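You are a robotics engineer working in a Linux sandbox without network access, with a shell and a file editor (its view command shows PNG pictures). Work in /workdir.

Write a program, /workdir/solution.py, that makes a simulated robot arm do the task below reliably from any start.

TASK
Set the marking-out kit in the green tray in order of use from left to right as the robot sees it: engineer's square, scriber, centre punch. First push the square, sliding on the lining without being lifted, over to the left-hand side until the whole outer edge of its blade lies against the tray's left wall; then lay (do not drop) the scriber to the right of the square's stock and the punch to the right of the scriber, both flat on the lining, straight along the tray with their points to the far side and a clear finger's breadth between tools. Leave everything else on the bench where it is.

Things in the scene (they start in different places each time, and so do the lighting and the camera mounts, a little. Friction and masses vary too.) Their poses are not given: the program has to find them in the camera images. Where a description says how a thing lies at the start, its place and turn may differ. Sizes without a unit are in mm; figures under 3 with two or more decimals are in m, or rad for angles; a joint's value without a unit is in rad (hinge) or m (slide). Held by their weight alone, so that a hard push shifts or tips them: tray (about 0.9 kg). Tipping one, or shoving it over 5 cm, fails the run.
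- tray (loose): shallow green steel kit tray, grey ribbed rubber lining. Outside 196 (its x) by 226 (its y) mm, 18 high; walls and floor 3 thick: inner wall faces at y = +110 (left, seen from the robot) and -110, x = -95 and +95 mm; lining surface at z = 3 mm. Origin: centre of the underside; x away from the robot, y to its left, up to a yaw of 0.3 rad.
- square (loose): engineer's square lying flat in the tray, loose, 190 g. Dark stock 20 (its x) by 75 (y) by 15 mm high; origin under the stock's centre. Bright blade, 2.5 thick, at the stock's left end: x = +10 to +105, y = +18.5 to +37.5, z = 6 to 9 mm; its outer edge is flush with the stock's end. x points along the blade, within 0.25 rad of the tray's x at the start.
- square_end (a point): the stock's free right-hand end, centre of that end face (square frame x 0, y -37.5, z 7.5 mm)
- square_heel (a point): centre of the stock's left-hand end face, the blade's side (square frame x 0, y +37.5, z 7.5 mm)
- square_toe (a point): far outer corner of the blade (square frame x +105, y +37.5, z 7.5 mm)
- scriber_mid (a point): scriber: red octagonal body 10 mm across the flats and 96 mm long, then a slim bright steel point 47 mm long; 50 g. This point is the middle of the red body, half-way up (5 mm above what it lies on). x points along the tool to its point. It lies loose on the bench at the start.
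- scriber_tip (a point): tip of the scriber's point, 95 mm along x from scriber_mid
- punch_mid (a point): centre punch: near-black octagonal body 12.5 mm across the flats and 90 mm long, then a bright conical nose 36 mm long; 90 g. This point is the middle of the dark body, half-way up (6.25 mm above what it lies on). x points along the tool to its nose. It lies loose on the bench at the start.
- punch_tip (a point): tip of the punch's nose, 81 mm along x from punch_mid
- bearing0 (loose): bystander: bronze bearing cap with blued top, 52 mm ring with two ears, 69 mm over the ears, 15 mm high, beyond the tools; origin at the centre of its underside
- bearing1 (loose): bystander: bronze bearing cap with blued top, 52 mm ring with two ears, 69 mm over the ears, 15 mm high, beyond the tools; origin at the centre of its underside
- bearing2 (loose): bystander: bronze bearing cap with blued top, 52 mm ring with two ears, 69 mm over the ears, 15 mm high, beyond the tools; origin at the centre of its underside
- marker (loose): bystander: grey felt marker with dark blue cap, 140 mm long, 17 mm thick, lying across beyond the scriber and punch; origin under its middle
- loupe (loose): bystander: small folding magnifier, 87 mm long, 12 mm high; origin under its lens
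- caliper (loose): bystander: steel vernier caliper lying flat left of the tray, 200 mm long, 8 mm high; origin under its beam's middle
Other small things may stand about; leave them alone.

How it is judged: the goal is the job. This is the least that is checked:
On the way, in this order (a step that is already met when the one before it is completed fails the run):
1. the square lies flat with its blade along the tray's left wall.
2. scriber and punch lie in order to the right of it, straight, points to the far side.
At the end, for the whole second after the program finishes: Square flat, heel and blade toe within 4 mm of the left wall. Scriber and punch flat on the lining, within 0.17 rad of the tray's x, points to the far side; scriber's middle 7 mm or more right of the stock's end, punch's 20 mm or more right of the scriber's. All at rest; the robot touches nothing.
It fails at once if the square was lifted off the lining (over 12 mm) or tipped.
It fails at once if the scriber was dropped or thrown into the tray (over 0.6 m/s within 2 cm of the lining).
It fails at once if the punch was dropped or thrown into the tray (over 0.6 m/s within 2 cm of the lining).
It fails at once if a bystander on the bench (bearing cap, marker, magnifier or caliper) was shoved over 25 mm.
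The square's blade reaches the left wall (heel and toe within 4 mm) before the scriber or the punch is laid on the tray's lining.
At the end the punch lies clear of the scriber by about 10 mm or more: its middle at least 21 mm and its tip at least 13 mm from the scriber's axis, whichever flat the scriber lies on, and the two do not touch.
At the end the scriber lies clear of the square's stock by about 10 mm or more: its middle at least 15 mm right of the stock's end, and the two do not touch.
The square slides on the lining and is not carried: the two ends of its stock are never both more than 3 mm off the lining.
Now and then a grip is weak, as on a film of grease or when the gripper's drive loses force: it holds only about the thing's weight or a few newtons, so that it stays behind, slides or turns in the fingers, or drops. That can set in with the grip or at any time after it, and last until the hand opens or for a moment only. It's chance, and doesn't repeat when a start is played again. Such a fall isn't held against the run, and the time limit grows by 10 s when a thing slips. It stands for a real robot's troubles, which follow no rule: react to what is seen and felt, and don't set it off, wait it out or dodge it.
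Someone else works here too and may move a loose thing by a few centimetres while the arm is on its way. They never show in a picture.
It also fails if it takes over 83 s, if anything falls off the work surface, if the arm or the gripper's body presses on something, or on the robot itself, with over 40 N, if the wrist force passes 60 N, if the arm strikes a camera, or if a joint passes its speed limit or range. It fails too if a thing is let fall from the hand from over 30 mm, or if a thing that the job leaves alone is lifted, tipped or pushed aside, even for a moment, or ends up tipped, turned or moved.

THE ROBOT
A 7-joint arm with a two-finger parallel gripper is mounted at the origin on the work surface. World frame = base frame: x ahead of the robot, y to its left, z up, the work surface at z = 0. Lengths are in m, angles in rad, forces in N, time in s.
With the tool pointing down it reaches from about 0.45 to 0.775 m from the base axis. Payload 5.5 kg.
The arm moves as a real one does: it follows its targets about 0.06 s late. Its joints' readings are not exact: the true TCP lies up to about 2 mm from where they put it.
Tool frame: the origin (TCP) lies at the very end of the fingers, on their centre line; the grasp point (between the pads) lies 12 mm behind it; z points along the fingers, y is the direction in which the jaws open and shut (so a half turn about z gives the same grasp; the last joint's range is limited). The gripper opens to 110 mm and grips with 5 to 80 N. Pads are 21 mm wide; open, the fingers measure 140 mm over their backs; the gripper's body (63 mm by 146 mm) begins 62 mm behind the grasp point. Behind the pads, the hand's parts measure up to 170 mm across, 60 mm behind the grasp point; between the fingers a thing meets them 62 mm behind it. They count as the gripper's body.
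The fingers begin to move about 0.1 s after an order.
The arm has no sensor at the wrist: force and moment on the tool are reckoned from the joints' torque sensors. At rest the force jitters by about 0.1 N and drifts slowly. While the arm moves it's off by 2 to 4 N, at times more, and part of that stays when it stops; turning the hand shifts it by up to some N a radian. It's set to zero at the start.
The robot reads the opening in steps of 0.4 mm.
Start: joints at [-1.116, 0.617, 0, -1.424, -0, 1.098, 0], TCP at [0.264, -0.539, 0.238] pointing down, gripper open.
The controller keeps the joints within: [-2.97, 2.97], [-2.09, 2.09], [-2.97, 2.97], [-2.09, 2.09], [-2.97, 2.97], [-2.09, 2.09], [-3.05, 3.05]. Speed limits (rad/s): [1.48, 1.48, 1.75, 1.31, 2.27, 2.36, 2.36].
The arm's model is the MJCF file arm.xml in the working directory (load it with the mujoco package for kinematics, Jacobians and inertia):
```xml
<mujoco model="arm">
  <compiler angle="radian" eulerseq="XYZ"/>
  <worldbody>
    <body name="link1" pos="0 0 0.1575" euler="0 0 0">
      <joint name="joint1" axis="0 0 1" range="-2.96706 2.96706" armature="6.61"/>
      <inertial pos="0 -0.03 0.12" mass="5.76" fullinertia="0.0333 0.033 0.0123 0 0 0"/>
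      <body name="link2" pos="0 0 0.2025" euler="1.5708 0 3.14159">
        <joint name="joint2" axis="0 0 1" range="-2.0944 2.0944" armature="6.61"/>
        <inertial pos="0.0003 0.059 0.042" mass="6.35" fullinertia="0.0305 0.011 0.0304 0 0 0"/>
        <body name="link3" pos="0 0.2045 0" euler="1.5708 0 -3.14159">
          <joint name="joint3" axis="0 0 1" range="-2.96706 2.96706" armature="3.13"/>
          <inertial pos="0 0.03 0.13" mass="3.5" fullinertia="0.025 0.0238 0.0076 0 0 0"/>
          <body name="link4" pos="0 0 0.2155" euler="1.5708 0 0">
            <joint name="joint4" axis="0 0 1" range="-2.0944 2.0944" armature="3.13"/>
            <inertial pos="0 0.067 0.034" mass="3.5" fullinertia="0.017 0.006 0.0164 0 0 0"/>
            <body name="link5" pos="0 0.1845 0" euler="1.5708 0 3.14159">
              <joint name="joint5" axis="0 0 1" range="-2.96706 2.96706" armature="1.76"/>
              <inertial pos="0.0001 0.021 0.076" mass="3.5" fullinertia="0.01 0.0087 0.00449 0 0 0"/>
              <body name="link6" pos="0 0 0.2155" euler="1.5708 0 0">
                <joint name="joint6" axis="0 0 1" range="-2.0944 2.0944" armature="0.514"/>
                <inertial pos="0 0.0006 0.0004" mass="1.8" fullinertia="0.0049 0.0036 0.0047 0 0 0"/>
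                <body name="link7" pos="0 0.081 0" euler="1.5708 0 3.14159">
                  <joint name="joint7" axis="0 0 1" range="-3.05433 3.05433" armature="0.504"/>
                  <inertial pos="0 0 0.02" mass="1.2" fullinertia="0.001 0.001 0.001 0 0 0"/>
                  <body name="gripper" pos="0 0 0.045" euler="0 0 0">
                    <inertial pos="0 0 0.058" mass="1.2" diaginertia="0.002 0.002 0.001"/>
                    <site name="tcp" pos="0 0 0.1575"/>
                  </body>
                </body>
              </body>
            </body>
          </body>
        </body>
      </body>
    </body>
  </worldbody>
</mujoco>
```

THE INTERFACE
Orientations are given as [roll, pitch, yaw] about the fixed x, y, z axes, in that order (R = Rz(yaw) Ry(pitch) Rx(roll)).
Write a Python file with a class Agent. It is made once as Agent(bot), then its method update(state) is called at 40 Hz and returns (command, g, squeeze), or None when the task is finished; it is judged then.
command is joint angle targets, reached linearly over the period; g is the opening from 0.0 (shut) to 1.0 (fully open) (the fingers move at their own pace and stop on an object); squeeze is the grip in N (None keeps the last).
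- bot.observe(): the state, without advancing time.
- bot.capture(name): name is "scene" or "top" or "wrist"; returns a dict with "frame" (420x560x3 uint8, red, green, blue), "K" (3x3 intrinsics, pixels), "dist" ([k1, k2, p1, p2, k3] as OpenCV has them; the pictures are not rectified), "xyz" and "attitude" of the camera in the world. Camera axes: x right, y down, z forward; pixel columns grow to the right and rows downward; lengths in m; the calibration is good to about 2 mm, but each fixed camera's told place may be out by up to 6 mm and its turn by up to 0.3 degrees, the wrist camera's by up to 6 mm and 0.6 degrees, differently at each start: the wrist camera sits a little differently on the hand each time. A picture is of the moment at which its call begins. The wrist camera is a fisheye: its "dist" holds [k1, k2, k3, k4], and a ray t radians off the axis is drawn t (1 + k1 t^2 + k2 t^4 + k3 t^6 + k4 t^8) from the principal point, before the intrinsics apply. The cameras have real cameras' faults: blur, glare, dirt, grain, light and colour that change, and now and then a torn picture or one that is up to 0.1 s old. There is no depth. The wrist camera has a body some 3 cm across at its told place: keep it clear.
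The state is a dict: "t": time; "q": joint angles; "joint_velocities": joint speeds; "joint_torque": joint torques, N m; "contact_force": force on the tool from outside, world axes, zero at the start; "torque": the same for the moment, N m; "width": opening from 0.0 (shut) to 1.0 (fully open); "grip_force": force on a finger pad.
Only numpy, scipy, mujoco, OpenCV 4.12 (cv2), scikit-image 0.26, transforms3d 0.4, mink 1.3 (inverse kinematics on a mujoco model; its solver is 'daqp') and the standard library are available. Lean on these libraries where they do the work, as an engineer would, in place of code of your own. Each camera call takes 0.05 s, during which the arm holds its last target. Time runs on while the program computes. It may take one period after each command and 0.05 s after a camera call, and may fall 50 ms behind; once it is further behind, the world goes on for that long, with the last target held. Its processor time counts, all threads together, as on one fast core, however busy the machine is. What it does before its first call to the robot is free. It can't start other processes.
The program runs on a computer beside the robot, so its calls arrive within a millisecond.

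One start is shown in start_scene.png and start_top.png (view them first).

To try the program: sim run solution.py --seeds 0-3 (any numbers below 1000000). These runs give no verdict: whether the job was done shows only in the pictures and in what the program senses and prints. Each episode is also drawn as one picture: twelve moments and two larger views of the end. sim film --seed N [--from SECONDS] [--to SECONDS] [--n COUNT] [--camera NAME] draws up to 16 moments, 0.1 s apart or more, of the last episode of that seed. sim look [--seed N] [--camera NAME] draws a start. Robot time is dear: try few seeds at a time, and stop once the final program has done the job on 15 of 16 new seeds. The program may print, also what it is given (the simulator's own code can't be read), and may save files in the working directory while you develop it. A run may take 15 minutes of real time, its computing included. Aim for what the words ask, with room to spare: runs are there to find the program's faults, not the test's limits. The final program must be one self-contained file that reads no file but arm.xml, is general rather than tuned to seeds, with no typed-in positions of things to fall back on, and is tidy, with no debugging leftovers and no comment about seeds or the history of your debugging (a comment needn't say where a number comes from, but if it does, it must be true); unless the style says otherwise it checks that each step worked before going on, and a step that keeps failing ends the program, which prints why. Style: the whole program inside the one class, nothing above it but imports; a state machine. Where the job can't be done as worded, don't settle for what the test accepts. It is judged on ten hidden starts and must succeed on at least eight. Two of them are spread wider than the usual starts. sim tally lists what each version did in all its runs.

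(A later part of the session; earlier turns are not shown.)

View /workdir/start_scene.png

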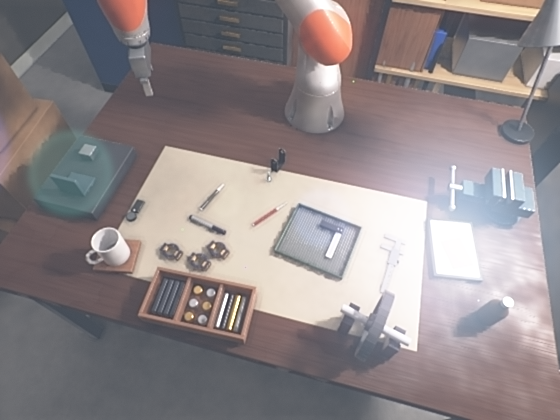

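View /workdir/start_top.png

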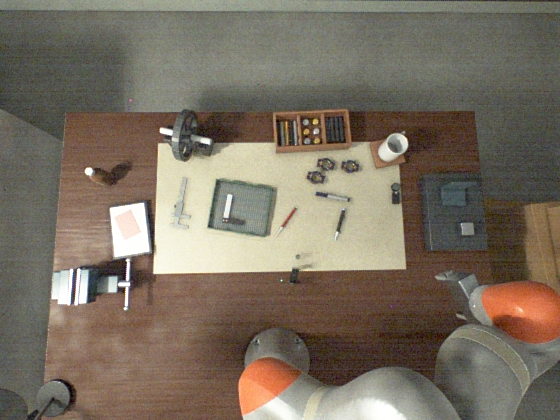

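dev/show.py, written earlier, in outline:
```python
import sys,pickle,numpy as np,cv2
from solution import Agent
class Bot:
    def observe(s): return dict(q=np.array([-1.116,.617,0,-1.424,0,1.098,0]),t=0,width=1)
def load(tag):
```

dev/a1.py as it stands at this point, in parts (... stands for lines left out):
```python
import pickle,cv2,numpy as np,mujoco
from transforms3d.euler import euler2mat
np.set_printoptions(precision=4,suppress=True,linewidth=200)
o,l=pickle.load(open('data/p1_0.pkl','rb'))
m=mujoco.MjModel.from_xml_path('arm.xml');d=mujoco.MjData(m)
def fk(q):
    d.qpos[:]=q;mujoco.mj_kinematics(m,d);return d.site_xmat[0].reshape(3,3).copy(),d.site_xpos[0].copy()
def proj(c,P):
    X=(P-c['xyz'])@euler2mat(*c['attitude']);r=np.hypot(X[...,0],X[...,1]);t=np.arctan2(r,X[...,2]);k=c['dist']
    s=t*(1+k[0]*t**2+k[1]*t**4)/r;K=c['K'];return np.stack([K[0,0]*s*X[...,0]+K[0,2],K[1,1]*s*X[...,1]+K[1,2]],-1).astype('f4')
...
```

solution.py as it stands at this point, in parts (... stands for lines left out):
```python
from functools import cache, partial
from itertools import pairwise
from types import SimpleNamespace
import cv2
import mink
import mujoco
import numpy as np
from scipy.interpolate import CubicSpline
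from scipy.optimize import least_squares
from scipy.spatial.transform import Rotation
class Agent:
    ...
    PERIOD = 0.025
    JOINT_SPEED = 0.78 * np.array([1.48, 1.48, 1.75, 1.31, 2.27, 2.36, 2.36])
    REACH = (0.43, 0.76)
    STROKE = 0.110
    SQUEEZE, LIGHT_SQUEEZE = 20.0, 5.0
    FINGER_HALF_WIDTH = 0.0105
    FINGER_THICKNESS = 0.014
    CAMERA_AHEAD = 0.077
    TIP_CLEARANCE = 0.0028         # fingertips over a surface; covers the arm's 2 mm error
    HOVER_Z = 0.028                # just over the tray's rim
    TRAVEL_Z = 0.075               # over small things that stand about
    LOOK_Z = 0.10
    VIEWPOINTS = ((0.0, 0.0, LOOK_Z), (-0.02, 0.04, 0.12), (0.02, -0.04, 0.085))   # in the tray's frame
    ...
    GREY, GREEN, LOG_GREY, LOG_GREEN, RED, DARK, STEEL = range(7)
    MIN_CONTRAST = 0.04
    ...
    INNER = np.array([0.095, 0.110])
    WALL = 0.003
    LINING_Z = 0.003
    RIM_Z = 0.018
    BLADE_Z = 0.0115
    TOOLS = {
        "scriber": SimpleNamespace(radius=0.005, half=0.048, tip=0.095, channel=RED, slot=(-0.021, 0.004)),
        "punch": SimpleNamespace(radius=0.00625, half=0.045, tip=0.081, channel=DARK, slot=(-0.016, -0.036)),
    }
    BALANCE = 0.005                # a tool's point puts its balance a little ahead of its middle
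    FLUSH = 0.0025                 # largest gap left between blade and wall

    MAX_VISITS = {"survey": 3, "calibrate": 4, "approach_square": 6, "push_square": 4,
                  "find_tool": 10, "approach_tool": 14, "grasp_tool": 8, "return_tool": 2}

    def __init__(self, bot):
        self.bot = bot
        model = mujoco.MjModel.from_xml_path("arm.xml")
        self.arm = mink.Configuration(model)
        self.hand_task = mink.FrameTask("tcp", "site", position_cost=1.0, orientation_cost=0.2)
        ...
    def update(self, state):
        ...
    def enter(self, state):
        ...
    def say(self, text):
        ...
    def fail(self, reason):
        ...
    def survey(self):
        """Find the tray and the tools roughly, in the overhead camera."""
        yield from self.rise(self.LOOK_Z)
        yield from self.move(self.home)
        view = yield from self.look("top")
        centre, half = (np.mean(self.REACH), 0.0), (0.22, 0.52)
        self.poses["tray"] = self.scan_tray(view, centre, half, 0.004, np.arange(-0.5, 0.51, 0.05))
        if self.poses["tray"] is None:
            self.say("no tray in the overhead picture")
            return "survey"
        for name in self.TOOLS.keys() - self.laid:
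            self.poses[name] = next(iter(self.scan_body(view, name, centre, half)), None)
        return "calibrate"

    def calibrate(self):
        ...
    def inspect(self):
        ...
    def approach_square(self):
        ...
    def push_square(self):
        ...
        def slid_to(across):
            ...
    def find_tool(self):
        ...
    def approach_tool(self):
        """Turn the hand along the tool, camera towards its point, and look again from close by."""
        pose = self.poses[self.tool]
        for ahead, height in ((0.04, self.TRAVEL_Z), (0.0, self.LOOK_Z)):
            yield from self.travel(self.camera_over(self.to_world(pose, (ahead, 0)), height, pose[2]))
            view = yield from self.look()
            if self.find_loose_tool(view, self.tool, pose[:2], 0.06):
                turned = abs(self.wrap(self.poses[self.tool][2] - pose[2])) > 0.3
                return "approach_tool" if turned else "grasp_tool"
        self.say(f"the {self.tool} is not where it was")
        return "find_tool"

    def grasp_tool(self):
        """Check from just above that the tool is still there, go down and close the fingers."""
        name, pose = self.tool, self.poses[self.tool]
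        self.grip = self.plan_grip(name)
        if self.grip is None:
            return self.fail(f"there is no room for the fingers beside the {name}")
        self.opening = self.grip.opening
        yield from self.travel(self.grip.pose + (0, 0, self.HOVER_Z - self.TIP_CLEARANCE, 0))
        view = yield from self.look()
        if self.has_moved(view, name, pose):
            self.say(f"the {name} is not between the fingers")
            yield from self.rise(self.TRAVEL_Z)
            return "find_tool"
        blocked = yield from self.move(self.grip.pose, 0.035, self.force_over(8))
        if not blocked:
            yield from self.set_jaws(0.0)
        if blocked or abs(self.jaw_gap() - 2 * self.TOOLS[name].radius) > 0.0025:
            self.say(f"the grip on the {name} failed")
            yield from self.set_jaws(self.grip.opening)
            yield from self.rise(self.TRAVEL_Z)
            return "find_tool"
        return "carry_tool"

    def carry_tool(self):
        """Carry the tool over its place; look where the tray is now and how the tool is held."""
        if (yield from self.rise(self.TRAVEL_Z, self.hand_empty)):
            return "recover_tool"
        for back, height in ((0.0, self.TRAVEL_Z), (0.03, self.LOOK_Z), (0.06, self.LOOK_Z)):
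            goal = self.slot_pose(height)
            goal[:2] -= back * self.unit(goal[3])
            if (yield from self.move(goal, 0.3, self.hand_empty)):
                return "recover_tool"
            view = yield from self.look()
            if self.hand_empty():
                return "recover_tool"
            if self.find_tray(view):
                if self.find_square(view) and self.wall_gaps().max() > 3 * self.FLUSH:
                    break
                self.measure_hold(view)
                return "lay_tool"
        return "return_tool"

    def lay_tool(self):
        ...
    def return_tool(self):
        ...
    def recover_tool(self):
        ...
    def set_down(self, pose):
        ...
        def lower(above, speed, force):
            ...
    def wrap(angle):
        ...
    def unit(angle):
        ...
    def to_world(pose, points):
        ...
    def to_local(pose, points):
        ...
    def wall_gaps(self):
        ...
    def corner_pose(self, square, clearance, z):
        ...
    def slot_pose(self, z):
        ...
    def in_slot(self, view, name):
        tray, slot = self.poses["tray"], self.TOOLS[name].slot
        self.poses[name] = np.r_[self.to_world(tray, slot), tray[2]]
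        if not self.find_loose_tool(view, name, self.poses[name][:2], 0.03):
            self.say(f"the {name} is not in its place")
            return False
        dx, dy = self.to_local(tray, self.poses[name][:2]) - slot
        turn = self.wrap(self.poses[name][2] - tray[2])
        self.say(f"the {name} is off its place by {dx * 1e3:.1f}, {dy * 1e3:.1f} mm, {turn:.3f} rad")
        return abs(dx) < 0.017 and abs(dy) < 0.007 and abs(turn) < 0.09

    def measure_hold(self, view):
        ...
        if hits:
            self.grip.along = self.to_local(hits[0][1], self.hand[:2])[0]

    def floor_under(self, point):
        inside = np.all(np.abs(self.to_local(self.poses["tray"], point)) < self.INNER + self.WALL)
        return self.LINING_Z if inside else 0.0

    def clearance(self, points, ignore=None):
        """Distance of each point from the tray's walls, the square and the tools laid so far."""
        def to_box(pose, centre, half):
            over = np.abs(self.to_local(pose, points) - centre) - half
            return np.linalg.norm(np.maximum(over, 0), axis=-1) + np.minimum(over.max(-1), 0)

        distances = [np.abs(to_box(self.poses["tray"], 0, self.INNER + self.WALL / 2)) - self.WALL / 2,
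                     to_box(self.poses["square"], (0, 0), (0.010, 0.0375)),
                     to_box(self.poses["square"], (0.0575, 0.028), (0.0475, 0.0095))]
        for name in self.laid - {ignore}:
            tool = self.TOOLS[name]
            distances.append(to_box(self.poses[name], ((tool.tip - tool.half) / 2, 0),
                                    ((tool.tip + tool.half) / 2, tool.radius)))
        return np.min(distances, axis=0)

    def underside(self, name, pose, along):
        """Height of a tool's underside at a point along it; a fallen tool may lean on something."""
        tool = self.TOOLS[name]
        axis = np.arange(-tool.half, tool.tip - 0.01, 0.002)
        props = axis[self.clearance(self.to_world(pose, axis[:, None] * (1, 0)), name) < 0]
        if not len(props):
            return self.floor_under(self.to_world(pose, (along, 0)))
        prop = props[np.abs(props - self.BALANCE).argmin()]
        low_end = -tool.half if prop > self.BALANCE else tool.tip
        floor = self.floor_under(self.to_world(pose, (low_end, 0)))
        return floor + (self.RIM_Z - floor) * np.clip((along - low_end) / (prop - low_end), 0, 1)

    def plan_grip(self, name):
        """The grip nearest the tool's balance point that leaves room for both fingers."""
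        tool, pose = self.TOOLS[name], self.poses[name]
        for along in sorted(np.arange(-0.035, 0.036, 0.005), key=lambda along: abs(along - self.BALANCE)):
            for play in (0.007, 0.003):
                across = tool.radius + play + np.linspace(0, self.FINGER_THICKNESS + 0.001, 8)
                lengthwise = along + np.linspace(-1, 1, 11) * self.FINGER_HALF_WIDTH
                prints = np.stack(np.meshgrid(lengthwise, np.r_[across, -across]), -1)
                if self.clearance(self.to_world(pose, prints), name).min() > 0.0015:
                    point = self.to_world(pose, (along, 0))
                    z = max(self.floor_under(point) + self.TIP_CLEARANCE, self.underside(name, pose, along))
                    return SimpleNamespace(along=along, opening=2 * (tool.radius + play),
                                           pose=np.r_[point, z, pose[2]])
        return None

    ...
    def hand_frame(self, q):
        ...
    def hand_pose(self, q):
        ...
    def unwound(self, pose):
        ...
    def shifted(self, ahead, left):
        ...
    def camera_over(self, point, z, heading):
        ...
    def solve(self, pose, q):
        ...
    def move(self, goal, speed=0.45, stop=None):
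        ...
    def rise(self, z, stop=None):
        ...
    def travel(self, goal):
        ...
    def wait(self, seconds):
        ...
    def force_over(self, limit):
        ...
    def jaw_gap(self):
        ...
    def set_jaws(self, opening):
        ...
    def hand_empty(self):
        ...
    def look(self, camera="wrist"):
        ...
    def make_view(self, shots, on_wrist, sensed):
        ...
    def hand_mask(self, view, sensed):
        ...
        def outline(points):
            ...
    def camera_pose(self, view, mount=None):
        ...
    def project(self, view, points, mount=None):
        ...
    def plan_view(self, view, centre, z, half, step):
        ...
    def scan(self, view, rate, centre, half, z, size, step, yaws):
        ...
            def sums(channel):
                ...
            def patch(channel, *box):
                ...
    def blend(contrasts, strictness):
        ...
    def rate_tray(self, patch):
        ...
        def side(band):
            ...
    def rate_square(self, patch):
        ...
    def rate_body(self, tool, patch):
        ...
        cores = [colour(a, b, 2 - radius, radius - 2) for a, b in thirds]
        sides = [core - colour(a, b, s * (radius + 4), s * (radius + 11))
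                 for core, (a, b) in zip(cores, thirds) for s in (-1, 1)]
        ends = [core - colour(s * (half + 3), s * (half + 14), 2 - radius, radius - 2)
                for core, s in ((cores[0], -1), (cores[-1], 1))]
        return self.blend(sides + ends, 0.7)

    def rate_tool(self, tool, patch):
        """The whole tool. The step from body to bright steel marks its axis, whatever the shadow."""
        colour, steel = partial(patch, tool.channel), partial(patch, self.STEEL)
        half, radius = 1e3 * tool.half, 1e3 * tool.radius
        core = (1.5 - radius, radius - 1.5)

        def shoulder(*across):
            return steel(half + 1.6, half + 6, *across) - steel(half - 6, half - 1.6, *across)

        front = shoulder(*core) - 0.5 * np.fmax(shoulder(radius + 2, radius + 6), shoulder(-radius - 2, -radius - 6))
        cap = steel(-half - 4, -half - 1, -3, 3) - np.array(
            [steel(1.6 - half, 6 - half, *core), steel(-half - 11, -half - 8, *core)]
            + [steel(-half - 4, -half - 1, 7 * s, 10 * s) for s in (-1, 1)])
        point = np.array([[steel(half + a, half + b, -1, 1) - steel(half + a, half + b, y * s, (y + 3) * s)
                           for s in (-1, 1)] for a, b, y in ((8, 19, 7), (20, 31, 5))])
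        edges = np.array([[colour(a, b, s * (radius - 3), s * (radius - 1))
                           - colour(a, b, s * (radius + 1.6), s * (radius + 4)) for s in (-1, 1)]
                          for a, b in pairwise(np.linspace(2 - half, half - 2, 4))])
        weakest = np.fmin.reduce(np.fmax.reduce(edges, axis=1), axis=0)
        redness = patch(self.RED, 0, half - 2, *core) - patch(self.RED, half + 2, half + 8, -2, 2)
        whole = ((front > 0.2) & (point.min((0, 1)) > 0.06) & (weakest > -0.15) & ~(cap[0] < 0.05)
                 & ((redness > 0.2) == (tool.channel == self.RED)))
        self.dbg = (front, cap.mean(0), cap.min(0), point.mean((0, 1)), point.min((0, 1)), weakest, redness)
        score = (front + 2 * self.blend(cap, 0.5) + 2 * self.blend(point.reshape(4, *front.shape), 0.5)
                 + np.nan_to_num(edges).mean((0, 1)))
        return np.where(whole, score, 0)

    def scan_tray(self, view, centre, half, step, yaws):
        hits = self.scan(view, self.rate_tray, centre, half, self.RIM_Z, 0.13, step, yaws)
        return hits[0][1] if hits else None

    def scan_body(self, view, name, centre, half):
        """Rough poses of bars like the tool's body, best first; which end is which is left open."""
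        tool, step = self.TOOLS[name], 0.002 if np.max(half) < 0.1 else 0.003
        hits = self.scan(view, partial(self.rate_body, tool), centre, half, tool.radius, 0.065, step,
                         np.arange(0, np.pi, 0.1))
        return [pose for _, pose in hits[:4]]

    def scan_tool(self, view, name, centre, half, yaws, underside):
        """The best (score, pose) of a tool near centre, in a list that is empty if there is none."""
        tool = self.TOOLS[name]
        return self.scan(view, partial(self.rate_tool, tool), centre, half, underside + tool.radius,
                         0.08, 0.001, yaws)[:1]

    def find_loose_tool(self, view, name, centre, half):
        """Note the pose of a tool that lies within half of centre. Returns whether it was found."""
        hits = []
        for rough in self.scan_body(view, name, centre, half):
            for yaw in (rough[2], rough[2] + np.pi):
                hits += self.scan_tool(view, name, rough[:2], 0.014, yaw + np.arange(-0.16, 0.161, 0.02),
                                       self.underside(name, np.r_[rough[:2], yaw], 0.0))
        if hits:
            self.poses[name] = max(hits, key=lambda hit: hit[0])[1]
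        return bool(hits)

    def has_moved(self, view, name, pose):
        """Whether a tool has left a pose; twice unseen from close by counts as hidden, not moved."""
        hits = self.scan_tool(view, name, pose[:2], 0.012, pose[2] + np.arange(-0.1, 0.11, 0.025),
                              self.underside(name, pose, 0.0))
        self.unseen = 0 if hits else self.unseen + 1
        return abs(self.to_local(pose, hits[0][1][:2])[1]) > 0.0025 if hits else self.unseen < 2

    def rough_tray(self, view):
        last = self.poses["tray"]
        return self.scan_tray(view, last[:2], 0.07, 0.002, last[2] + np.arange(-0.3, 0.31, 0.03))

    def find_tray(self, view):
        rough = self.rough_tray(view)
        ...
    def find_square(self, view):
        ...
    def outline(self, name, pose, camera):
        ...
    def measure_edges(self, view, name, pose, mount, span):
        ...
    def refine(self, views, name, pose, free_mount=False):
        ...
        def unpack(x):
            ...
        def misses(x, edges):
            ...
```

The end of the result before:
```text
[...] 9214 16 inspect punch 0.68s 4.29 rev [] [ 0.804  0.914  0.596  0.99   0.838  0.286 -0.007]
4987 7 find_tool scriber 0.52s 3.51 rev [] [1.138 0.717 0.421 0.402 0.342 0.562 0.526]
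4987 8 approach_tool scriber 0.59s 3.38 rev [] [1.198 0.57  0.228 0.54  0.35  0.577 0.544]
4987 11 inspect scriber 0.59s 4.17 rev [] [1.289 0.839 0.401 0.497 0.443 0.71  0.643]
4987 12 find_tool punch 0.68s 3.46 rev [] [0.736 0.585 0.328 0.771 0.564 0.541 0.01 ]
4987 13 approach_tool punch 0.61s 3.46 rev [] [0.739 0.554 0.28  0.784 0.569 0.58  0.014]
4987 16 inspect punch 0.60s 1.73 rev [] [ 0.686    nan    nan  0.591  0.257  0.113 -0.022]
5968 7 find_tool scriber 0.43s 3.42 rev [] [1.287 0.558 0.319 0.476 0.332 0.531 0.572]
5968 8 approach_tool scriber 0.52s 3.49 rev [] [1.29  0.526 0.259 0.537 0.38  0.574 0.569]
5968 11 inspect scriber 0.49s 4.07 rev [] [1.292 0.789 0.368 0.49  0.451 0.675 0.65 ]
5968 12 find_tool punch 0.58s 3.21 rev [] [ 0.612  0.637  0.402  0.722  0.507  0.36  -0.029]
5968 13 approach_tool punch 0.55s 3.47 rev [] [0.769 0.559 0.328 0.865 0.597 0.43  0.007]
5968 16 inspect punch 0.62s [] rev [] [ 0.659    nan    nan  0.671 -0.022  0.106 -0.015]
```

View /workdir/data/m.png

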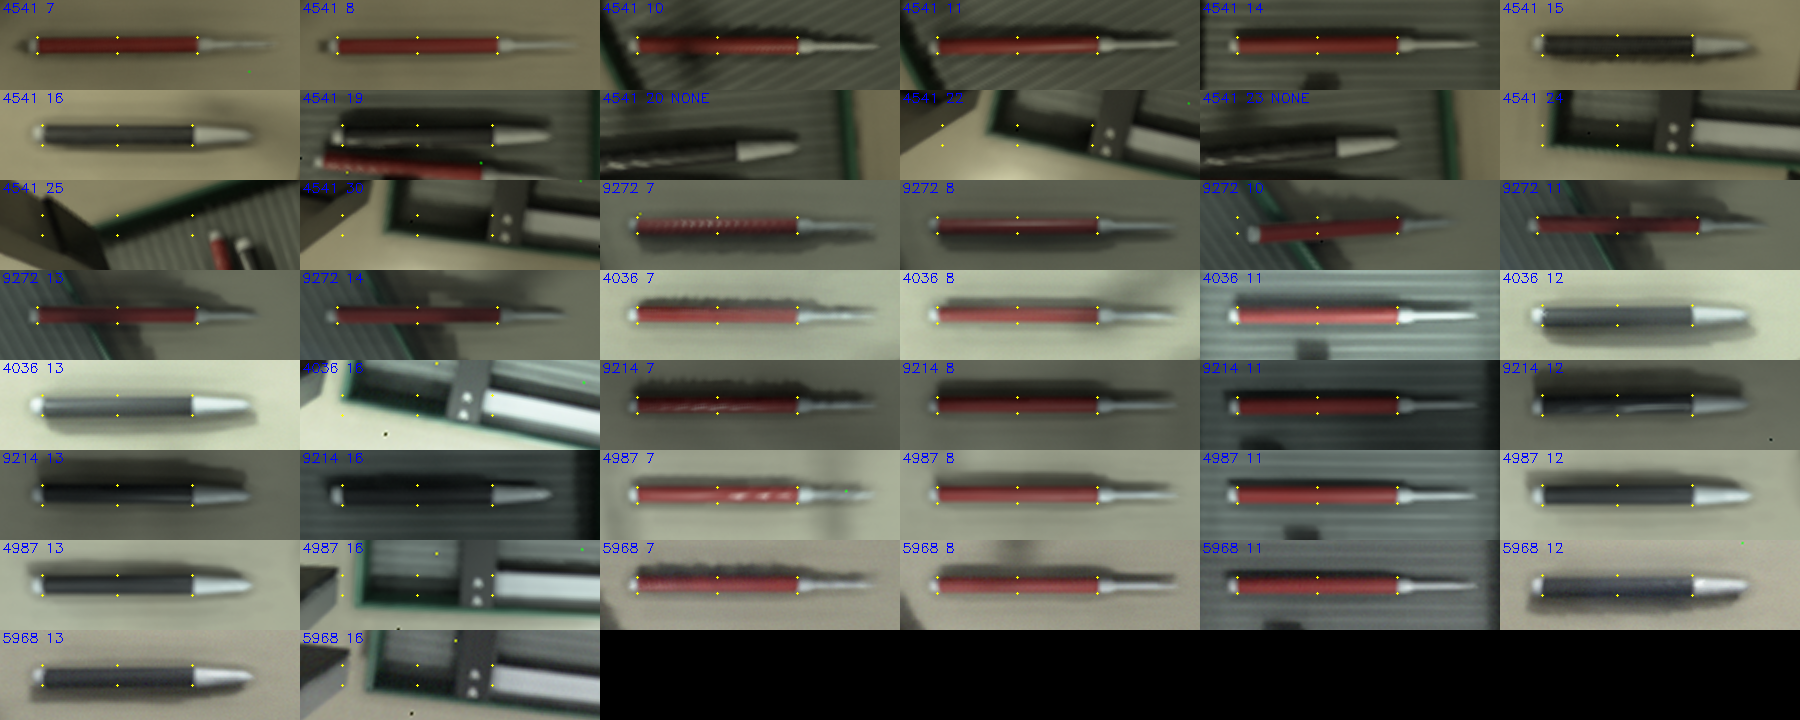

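```bash
cd /workdir; python - <<'E'
s=open('solution.py').read()
def rep(a,b):
    global s
    assert a in s,a
    s=s.replace(a,b)
rep('''    def rate_tool(self, tool, patch):
        """The whole tool. The step from body to bright steel marks its axis, whatever the shadow."""
''','''    def rate_tool(self, tool, patch, strict=True):
        """The whole tool: bright cap, body, bright point. The steel marks its axis whatever the shadow.

        If strict, every part must look right, save a cap that is hidden.
        """
''')
a=s.index("        weakest = np.fmin");b=s.index("    def scan_tray")
s=s[:a]+'''        score = (front + 2 * self.blend(cap, 0.5) + 2 * self.blend(point, 0.5)
                 + np.nan_to_num(edges).mean((0, 1)))
        redness = patch(self.RED, 0, half - 2, *core) - patch(self.RED, half + 2, half + 8, -2, 2)
        right = (front > 0.2) & ((redness > 0.2) == (tool.channel == self.RED))
        if strict:
            weakest = np.fmin.reduce(np.fmax.reduce(edges, axis=1))
            right &= (point.min(0) > 0.06) & (weakest > -0.15) & ~(cap[0] < 0.05)
            self.dbg = (front, cap.mean(0), cap.min(0), point.mean(0), point.min(0), weakest, redness)
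        return np.where(right, score, 0)

'''+s[b:]
rep('''        point = np.array([[steel(half + a, half + b, -1, 1) - steel(half + a, half + b, y * s, (y + 3) * s)
                           for s in (-1, 1)] for a, b, y in ((8, 19, 7), (20, 31, 5))])''','''        point = np.array([steel(half + a, half + b, -1, 1) - steel(half + a, half + b, y * s, (y + 3) * s)
                          for a, b, y in ((8, 19, 7), (20, 31, 5)) for s in (-1, 1)])''')
a=s.index("    def scan_body");b=s.index("    def scan_tool")
s=s[:a]+'''    def scan_body(self, view, name, centre, half):
        """Rough pose of a tool, or None; which end is which is left open."""
        tool = self.TOOLS[name]
        hits = self.scan(view, partial(self.rate_body, tool), centre, half, tool.radius, 0.065, 0.003,
                         np.arange(0, np.pi, 0.1))
        return hits[0][1] if hits else None

'''+s[b:]
rep("next(iter(self.scan_body(view, name, centre, half)), None)","self.scan_body(view, name, centre, half)")
a=s.index("    def find_loose_tool");b=s.index("    def rough_tray")
s=s[:a]+'''    def find_loose_tool(self, view, name, centre, half, yaws=np.arange(0, 2 * np.pi, 0.075)):
        """Note the pose of a tool that lies within half of centre. Returns whether it was found."""
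        tool, square, hits = self.TOOLS[name], self.poses["square"], []
        for _, rough in self.scan(view, partial(self.rate_tool, tool, strict=False), centre, half,
                                  self.floor_under(centre) + tool.radius, 0.08, 0.002, yaws)[:4]:
            x, y = self.to_local(square, self.to_world(rough, (tool.half + 0.015, 0)))
            if 0.01 < x < 0.105 and abs(y - 0.028) < 0.012 and abs(np.sin(rough[2] - square[2])) < 0.4:
                continue    # the blade, with shadow at its end
            hits += self.scan_tool(view, name, rough[:2], 0.010, rough[2] + np.arange(-0.12, 0.121, 0.015),
                                   self.underside(name, rough, 0.0))
        if hits:
            self.poses[name] = max(hits, key=lambda hit: hit[0])[1]
        return bool(hits)

    def has_moved(self, view, name, pose):
        """Whether a tool has left a pose; unseen twice running, it counts as hidden instead."""
        hits = self.scan_tool(view, name, pose[:2], 0.012, pose[2] + np.arange(-0.1, 0.11, 0.025),
                              self.underside(name, pose, 0.0))
        self.unseen = 0 if hits else self.unseen + 1
        if not hits:
            return self.unseen < 2
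        shoulder = self.to_world(hits[0][1], (self.TOOLS[name].half, 0))
        return abs(self.to_local(pose, shoulder)[1]) > 0.004

'''+s[b:]
rep("if not self.find_loose_tool(view, name, self.poses[name][:2], 0.03):","if not self.find_loose_tool(view, name, self.poses[name][:2], 0.03, tray[2] + np.arange(-0.3, 0.31, 0.05)):")
rep('''                turned = abs(''','''                for other in self.laid:     # a falling tool may have knocked it
                    if np.linalg.norm(self.poses[other][:2] - pose[:2]) < 0.12:
                        self.find_loose_tool(view, other, self.poses[other][:2], 0.04)
                turned = abs(''')
rep('''        if self.grip is None:
            return self.fail(f"there is no room for the fingers beside the {name}")
''','''        if self.grip is None:
            return "part_tools"
''')
rep('''    def carry_tool(self):''','''    def part_tools(self):
        """Make room between the tools: skim over the thinner scriber and push the punch off it."""
        punch, scriber = self.poses["punch"], self.poses["scriber"]
        across = self.to_local(punch, scriber[:2])[1] if self.laid else np.inf
        side, spots = np.sign(across), []
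        if abs(across) < 0.03:
            start = side * (self.TOOLS["punch"].radius + 0.002 + self.FINGER_THICKNESS)
            swept = start + side * np.linspace(self.FINGER_THICKNESS, -0.06, 30)
            spots = [along for along in self.GRIP_SPOTS if self.has_room(punch, along, swept, self.TOOLS)]
        if not spots:
            return self.fail(f"there is no room for the fingers beside the {self.tool}")
        self.say("the tools lie too close together; parting them")
        self.opening = 0.0
        xy, floor = self.to_world(punch, (spots[0], start)), self.floor_under(punch[:2])
        yield from self.travel(np.r_[xy, self.HOVER_Z, punch[2]])
        yield from self.move(np.r_[xy, floor + 0.014, punch[2]], 0.035, self.force_over(8))
        yield from self.move(np.r_[xy, floor + self.TIP_CLEARANCE, punch[2]], 0.006, self.force_over(3.5))
        yield from self.move(self.hand + (0, 0, 0.0004, 0))
        yield from self.move(self.shifted(0, -side * 0.025), 0.02, self.force_over(12))
        yield from self.move(self.shifted(0, side * 0.002))
        yield from self.rise(self.TRAVEL_Z)
        return "find_tool"

    def carry_tool(self):''')
rep("def clearance(self, points, ignore=None)","def clearance(self, points, ignore)")
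rep("self.laid - {ignore}","self.laid.difference(ignore)")
rep("(1, 0)), name) < 0]","(1, 0)), [name]) < 0]")
a=s.index("    def plan_grip");b=s.index("                    point = self.to_world(pose, (along, 0))")
s=s[:a]+'''    def has_room(self, pose, along, across, ignore):
        """Whether fingers fit at one spot along a tool and at all the given distances across it."""
        lengthwise = along + np.linspace(-1, 1, 11) * self.FINGER_HALF_WIDTH
        prints = np.stack(np.meshgrid(lengthwise, across), -1)
        return self.clearance(self.to_world(pose, prints), ignore).min() > 0.0015

    def plan_grip(self, name):
        """The grip nearest the tool's balance point that leaves room for both fingers, or None."""
        tool, pose = self.TOOLS[name], self.poses[name]
        for along in self.GRIP_SPOTS:
            for play in (0.007, 0.003):
                across = tool.radius + play + np.linspace(0, self.FINGER_THICKNESS + 0.001, 8)
                if self.has_room(pose, along, np.r_[across, -across], [name]):
'''+s[b:]
rep("    FLUSH =","    GRIP_SPOTS = BALANCE + 0.005 * np.array(sorted(range(-8, 7), key=abs))\n    FLUSH =")
rep('"return_tool": 2}','"part_tools": 3,\n                  "return_tool": 2}')
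open('solution.py','w').write(s)
E
python dev/t3.py | awk '{print $1,$2,$4,$5,$6}' | paste - - - - -
```

View /workdir/data/m.png

```text
1013 8 scriber 0.93s 3.61	1013 9 scriber 1.16s 3.67	1013 12 scriber 1.00s 4.1	1013 13 punch 1.29s 3.24	1013 14 punch 1.11s 3.28
1013 17 punch 1.03s 3.35	1970 8 scriber 1.11s 3.05	1970 9 scriber 1.06s 3.04	1970 12 scriber 1.00s 3.41	1970 13 punch 1.15s 2.27
1970 14 punch 1.10s 2.62	1970 17 punch 1.05s 3.03	3208 8 scriber 1.04s 3.59	3208 9 scriber 0.98s 3.55	3208 12 scriber 0.95s 4.15
3208 13 punch 1.06s 3.31	3208 14 punch 1.18s 3.19	3208 15 punch 1.09s 3.48	3208 16 punch 1.22s 3.28	3208 17 punch 1.13s 3.5
3208 18 punch 1.21s 3.34	3208 19 punch 1.15s 3.48	3227 8 scriber 0.92s 4.3	3227 9 scriber 1.09s 3.91	3227 12 scriber 0.87s 4.93
3227 13 punch 1.27s 3.77	3227 14 punch 1.06s 3.98	3227 17 punch 0.88s 4.19	4036 7 scriber 0.80s 2.85	4036 8 scriber 0.78s 2.95
4036 11 scriber 0.93s 3.69	4036 12 punch 0.97s 2.7	4036 13 punch 1.10s 2.9	4036 16 punch 1.03s 2.8	4541 7 scriber 1.00s 4.1
4541 8 scriber 0.99s 4.1	4541 10 scriber 0.92s 4.94	4541 11 scriber 0.93s 4.58	4541 14 scriber 0.91s 4.77	4541 15 punch 1.13s 3.63
4541 16 punch 1.02s 3.72	4541 19 punch 1.24s 3.68	4541 20 punch 1.13s 3.88	4541 22 punch 1.06s 3.92	4541 23 punch 1.08s 3.85
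4541 24 punch 1.02s 4.53	4541 25 punch 1.13s 4.19	4541 30 punch 1.15s 4.01	4987 7 scriber 1.00s 3.49	4987 8 scriber 0.95s 3.38
4987 11 scriber 0.93s 4.2	4987 12 punch 1.09s 3.44	4987 13 punch 1.18s 3.44	4987 16 punch 1.02s 3.58	5531 8 scriber 0.99s 3.91
5531 9 scriber 0.80s 3.56	5531 12 scriber 0.77s 4.43	5968 7 scriber 0.89s 3.49	5968 8 scriber 0.91s 3.56	5968 11 scriber 0.80s 4.1
5968 12 punch 0.95s 3.2	5968 13 punch 1.14s 3.49	5968 16 punch 1.01s 3.78	6484 8 scriber 0.99s 3.41	6484 9 scriber 1.02s 3.37
6484 12 scriber 0.97s 4.07	6484 13 punch 1.02s 3.19	6484 14 punch 0.89s 2.97	6484 17 punch 0.90s 3.57	8079 8 scriber 1.03s 2.94
8079 9 scriber 0.97s 2.75	8079 12 scriber 0.97s 3.63	8079 13 punch 1.00s 2.74	8079 14 punch 1.03s 3.18	8079 16 punch 1.15s 2.33
8079 17 punch 1.01s 2.95	8079 20 punch 1.08s 3.27	8199 8 scriber 0.91s 2.94	8199 9 scriber 1.01s 2.88	8199 12 scriber 0.99s 2.96
8607 7 scriber 0.90s 5.17	8607 8 scriber 1.05s 5.47	8607 10 scriber 1.02s 3.71	8607 11 scriber 1.05s 3.9	8607 14 scriber 1.03s 3.71
8607 15 punch 1.16s 2.98	8607 16 punch 1.01s 3.14	8607 18 punch 1.14s 2.57	8607 19 punch 1.11s 2.89	8693 8 scriber 1.06s 3.5
8693 9 scriber 1.03s 3.64	8693 12 scriber 1.04s 4.0	8693 13 punch 1.16s 3.26	8693 14 punch 1.11s 3.4	8693 17 punch 0.89s 3.36
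9011 8 scriber 0.92s 3.74	9011 9 scriber 0.90s 3.8	9011 12 scriber 0.92s 4.63	9011 13 punch 1.08s 3.27	9011 14 punch 1.10s 3.29
9011 17 punch 0.96s 3.49	9214 7 scriber 1.02s 4.22	9214 8 scriber 0.92s 4.36	9214 11 scriber 0.93s 4.82	9214 12 punch 1.13s 3.31
9214 13 punch 1.07s 3.78	9214 16 punch 1.13s 4.25	9272 7 scriber 0.80s 3.36	9272 8 scriber 0.72s 3.47	9272 10 scriber 1.06s 1.74
9272 11 scriber 1.10s 3.32	9272 13 scriber 1.06s 3.31	9272 14 scriber 1.11s 2.98	9373 7 scriber 0.95s 3.26	9373 8 scriber 1.05s 3.18
9373 10 scriber 1.12s 3.95	9373 11 scriber 1.04s 3.92	9373 14 scriber 1.06s 3.84	9373 15 punch 1.11s 3.24	9373 16 punch 1.11s 3.28
9373 19 punch 1.20s 3.04	9373 20 punch 1.05s 2.97	9480 8 scriber 0.96s 2.88	9480 9 scriber 1.02s 2.76	9480 12 scriber 1.00s 3.36
9480 13 punch 1.02s 2.61	9480 14 punch 1.22s 2.07	9480 17 punch 1.06s 2.51
```

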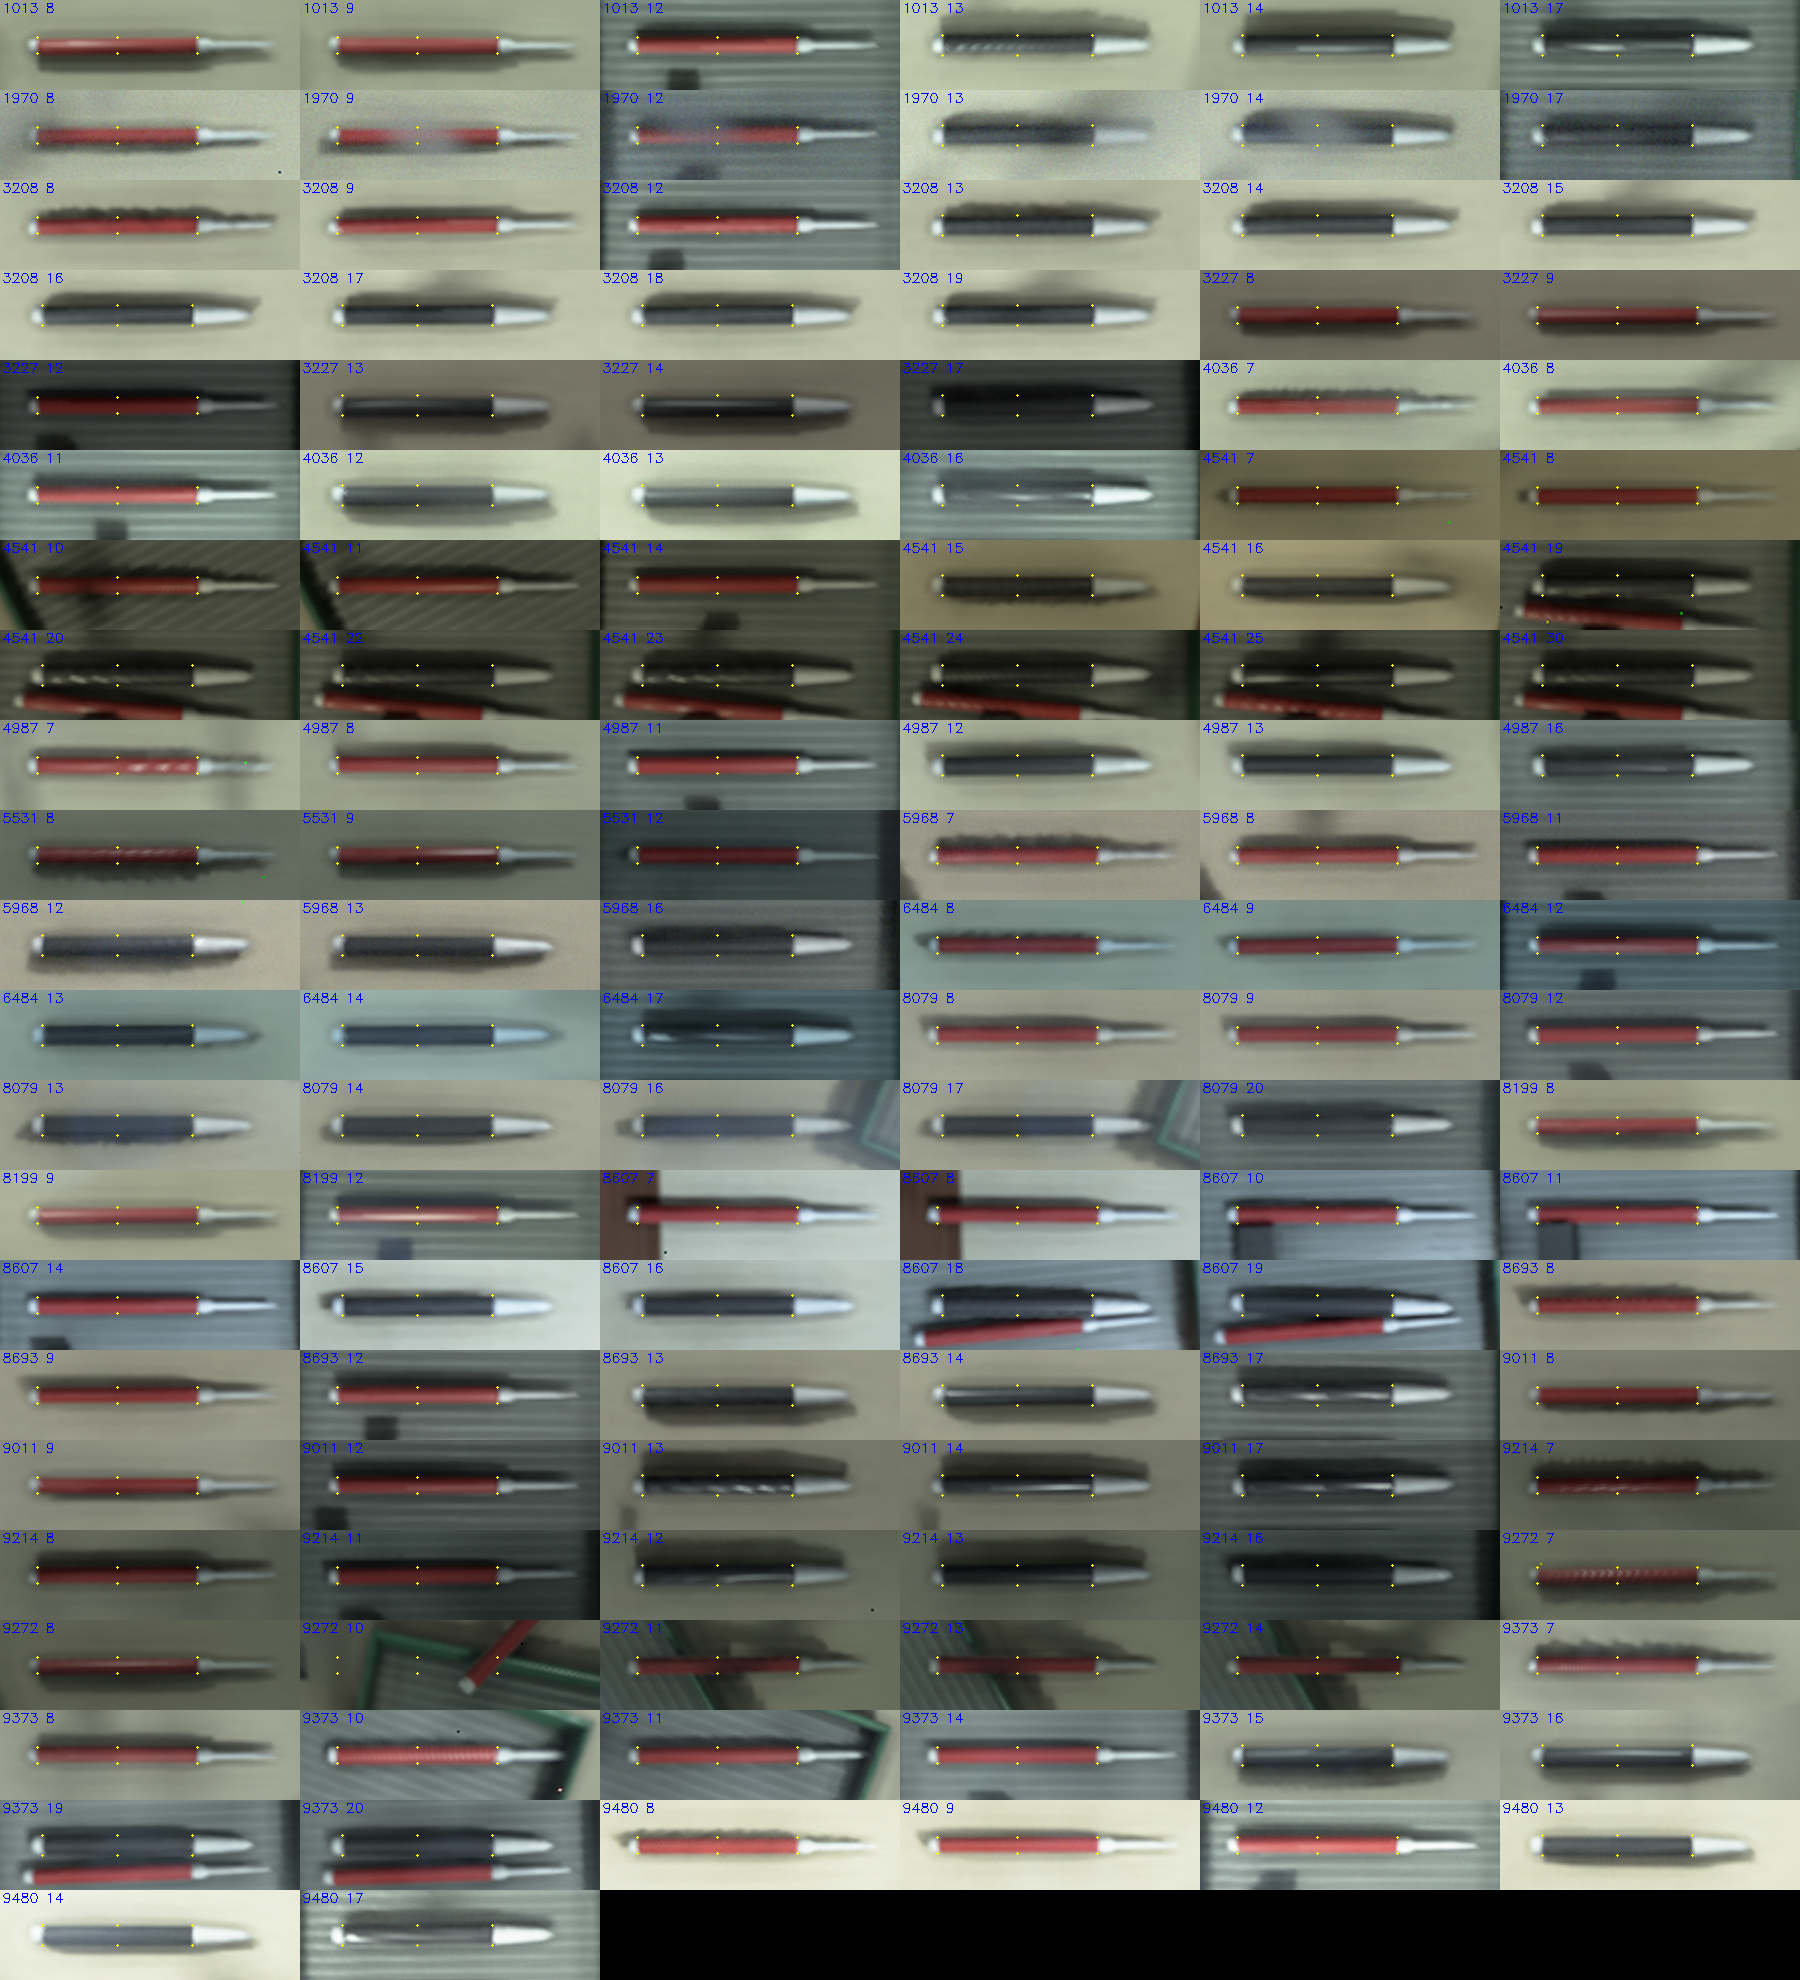

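```bash
cd /workdir; for s in $(seq 100 147); do sim look --seed $s --camera top; done | sed 's/.*: //' > data/looks.txt
cat > dev/t6.py <<'E'
import sys;sys.path.insert(0,'dev')
from show import *
np.set_printoptions(precision=3,suppress=True,linewidth=200,legacy='1.25')
A=Agent(Bot());o,l=pickle.load(open('data/p1_0.pkl','rb'));c=o[0]['shots'][0];ims=[];P=[]
for fn in open('data/looks.txt').read().split():
    f=cv2.imread(fn);v=A.make_view([dict(c,frame=f[...,::-1].copy())]*3,False,None)
    centre,half=(np.mean(A.REACH),0.),(.22,.52)
    p={'tray':A.scan_tray(v,centre,half,.004,np.arange(-.5,.51,.05))}
    for n in A.TOOLS:p[n]=A.scan_body(v,n,centre,half)
    P.append(np.concatenate([x if x is not None else [np.nan]*3 for x in p.values()]))
    def px(xy,z=.01):
        X=(np.c_[xy,np.full(len(xy),z)]-v.xyz)@v.rotation;return ((X/X[:,2:])@v.K.T)[:,:2].round().astype('i4')
    for n,(a,b),col in (('tray',(.098,.113),(0,255,0)),('scriber',(.055,.016),(0,0,255)),('punch',(.055,.016),(255,0,0))):
        if p[n] is not None: cv2.polylines(f,[px(A.to_world(p[n],[(a,b),(a,-b),(-a,-b),(-a,b)]))],True,col,1)
    ims.append(f[100:295,140:440])
cv2.imwrite('data/m.png',np.vstack([np.hstack(ims[i:i+6]) for i in range(0,len(ims),6)]))
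P=np.array(P);print(np.nanmin(P,0),np.nanmax(P,0),np.isnan(P).sum());
for k in (0,3,6): r=np.hypot(P[:,k],P[:,k+1]);print(np.sort(r)[[0,1,-2,-1]])
print(np.c_[100+np.arange(len(P)),P][np.argsort(-P[:,0]-P[:,1])[:5]])
print(np.c_[100+np.arange(len(P)),P][np.argsort(np.hypot(P[:,0],P[:,1]))[:4]])
E
python dev/t6.py
```

View /workdir/data/m.png

```text
[ 0.486 -0.02  -0.3    0.384 -0.476  0.     0.392 -0.437  0.   ] [0.658 0.209 0.3   0.638 0.464 3.1   0.665 0.503 3.1  ] 0
[0.488 0.49  0.675 0.676]
[0.433 0.442 0.702 0.725]
[0.43  0.434 0.687 0.698]
[[109.      0.645   0.199  -0.15    0.564  -0.247   1.1     0.562  -0.016   0.7  ]
 [115.      0.655   0.167   0.2     0.619  -0.282   2.8     0.588  -0.085   0.8  ]
 [135.      0.624   0.189   0.3     0.482  -0.201   0.7     0.52   -0.269   2.9  ]
 [110.      0.603   0.188   0.      0.522  -0.444   2.5     0.449  -0.097   0.2  ]
 [105.      0.647   0.12    0.      0.549  -0.199   1.4     0.605   0.227   0.1  ]]
[[132.      0.486   0.038   0.25    0.519  -0.259   2.7     0.519  -0.39    2.2  ]
 [121.      0.49    0.015   0.05    0.486  -0.349   2.1     0.398  -0.171   2.9  ]
 [142.      0.49    0.072   0.25    0.538  -0.395   0.9     0.415   0.503   1.7  ]
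 [130.      0.504   0.025  -0.05    0.619  -0.288   0.      0.41   -0.224   0.6  ]]
```

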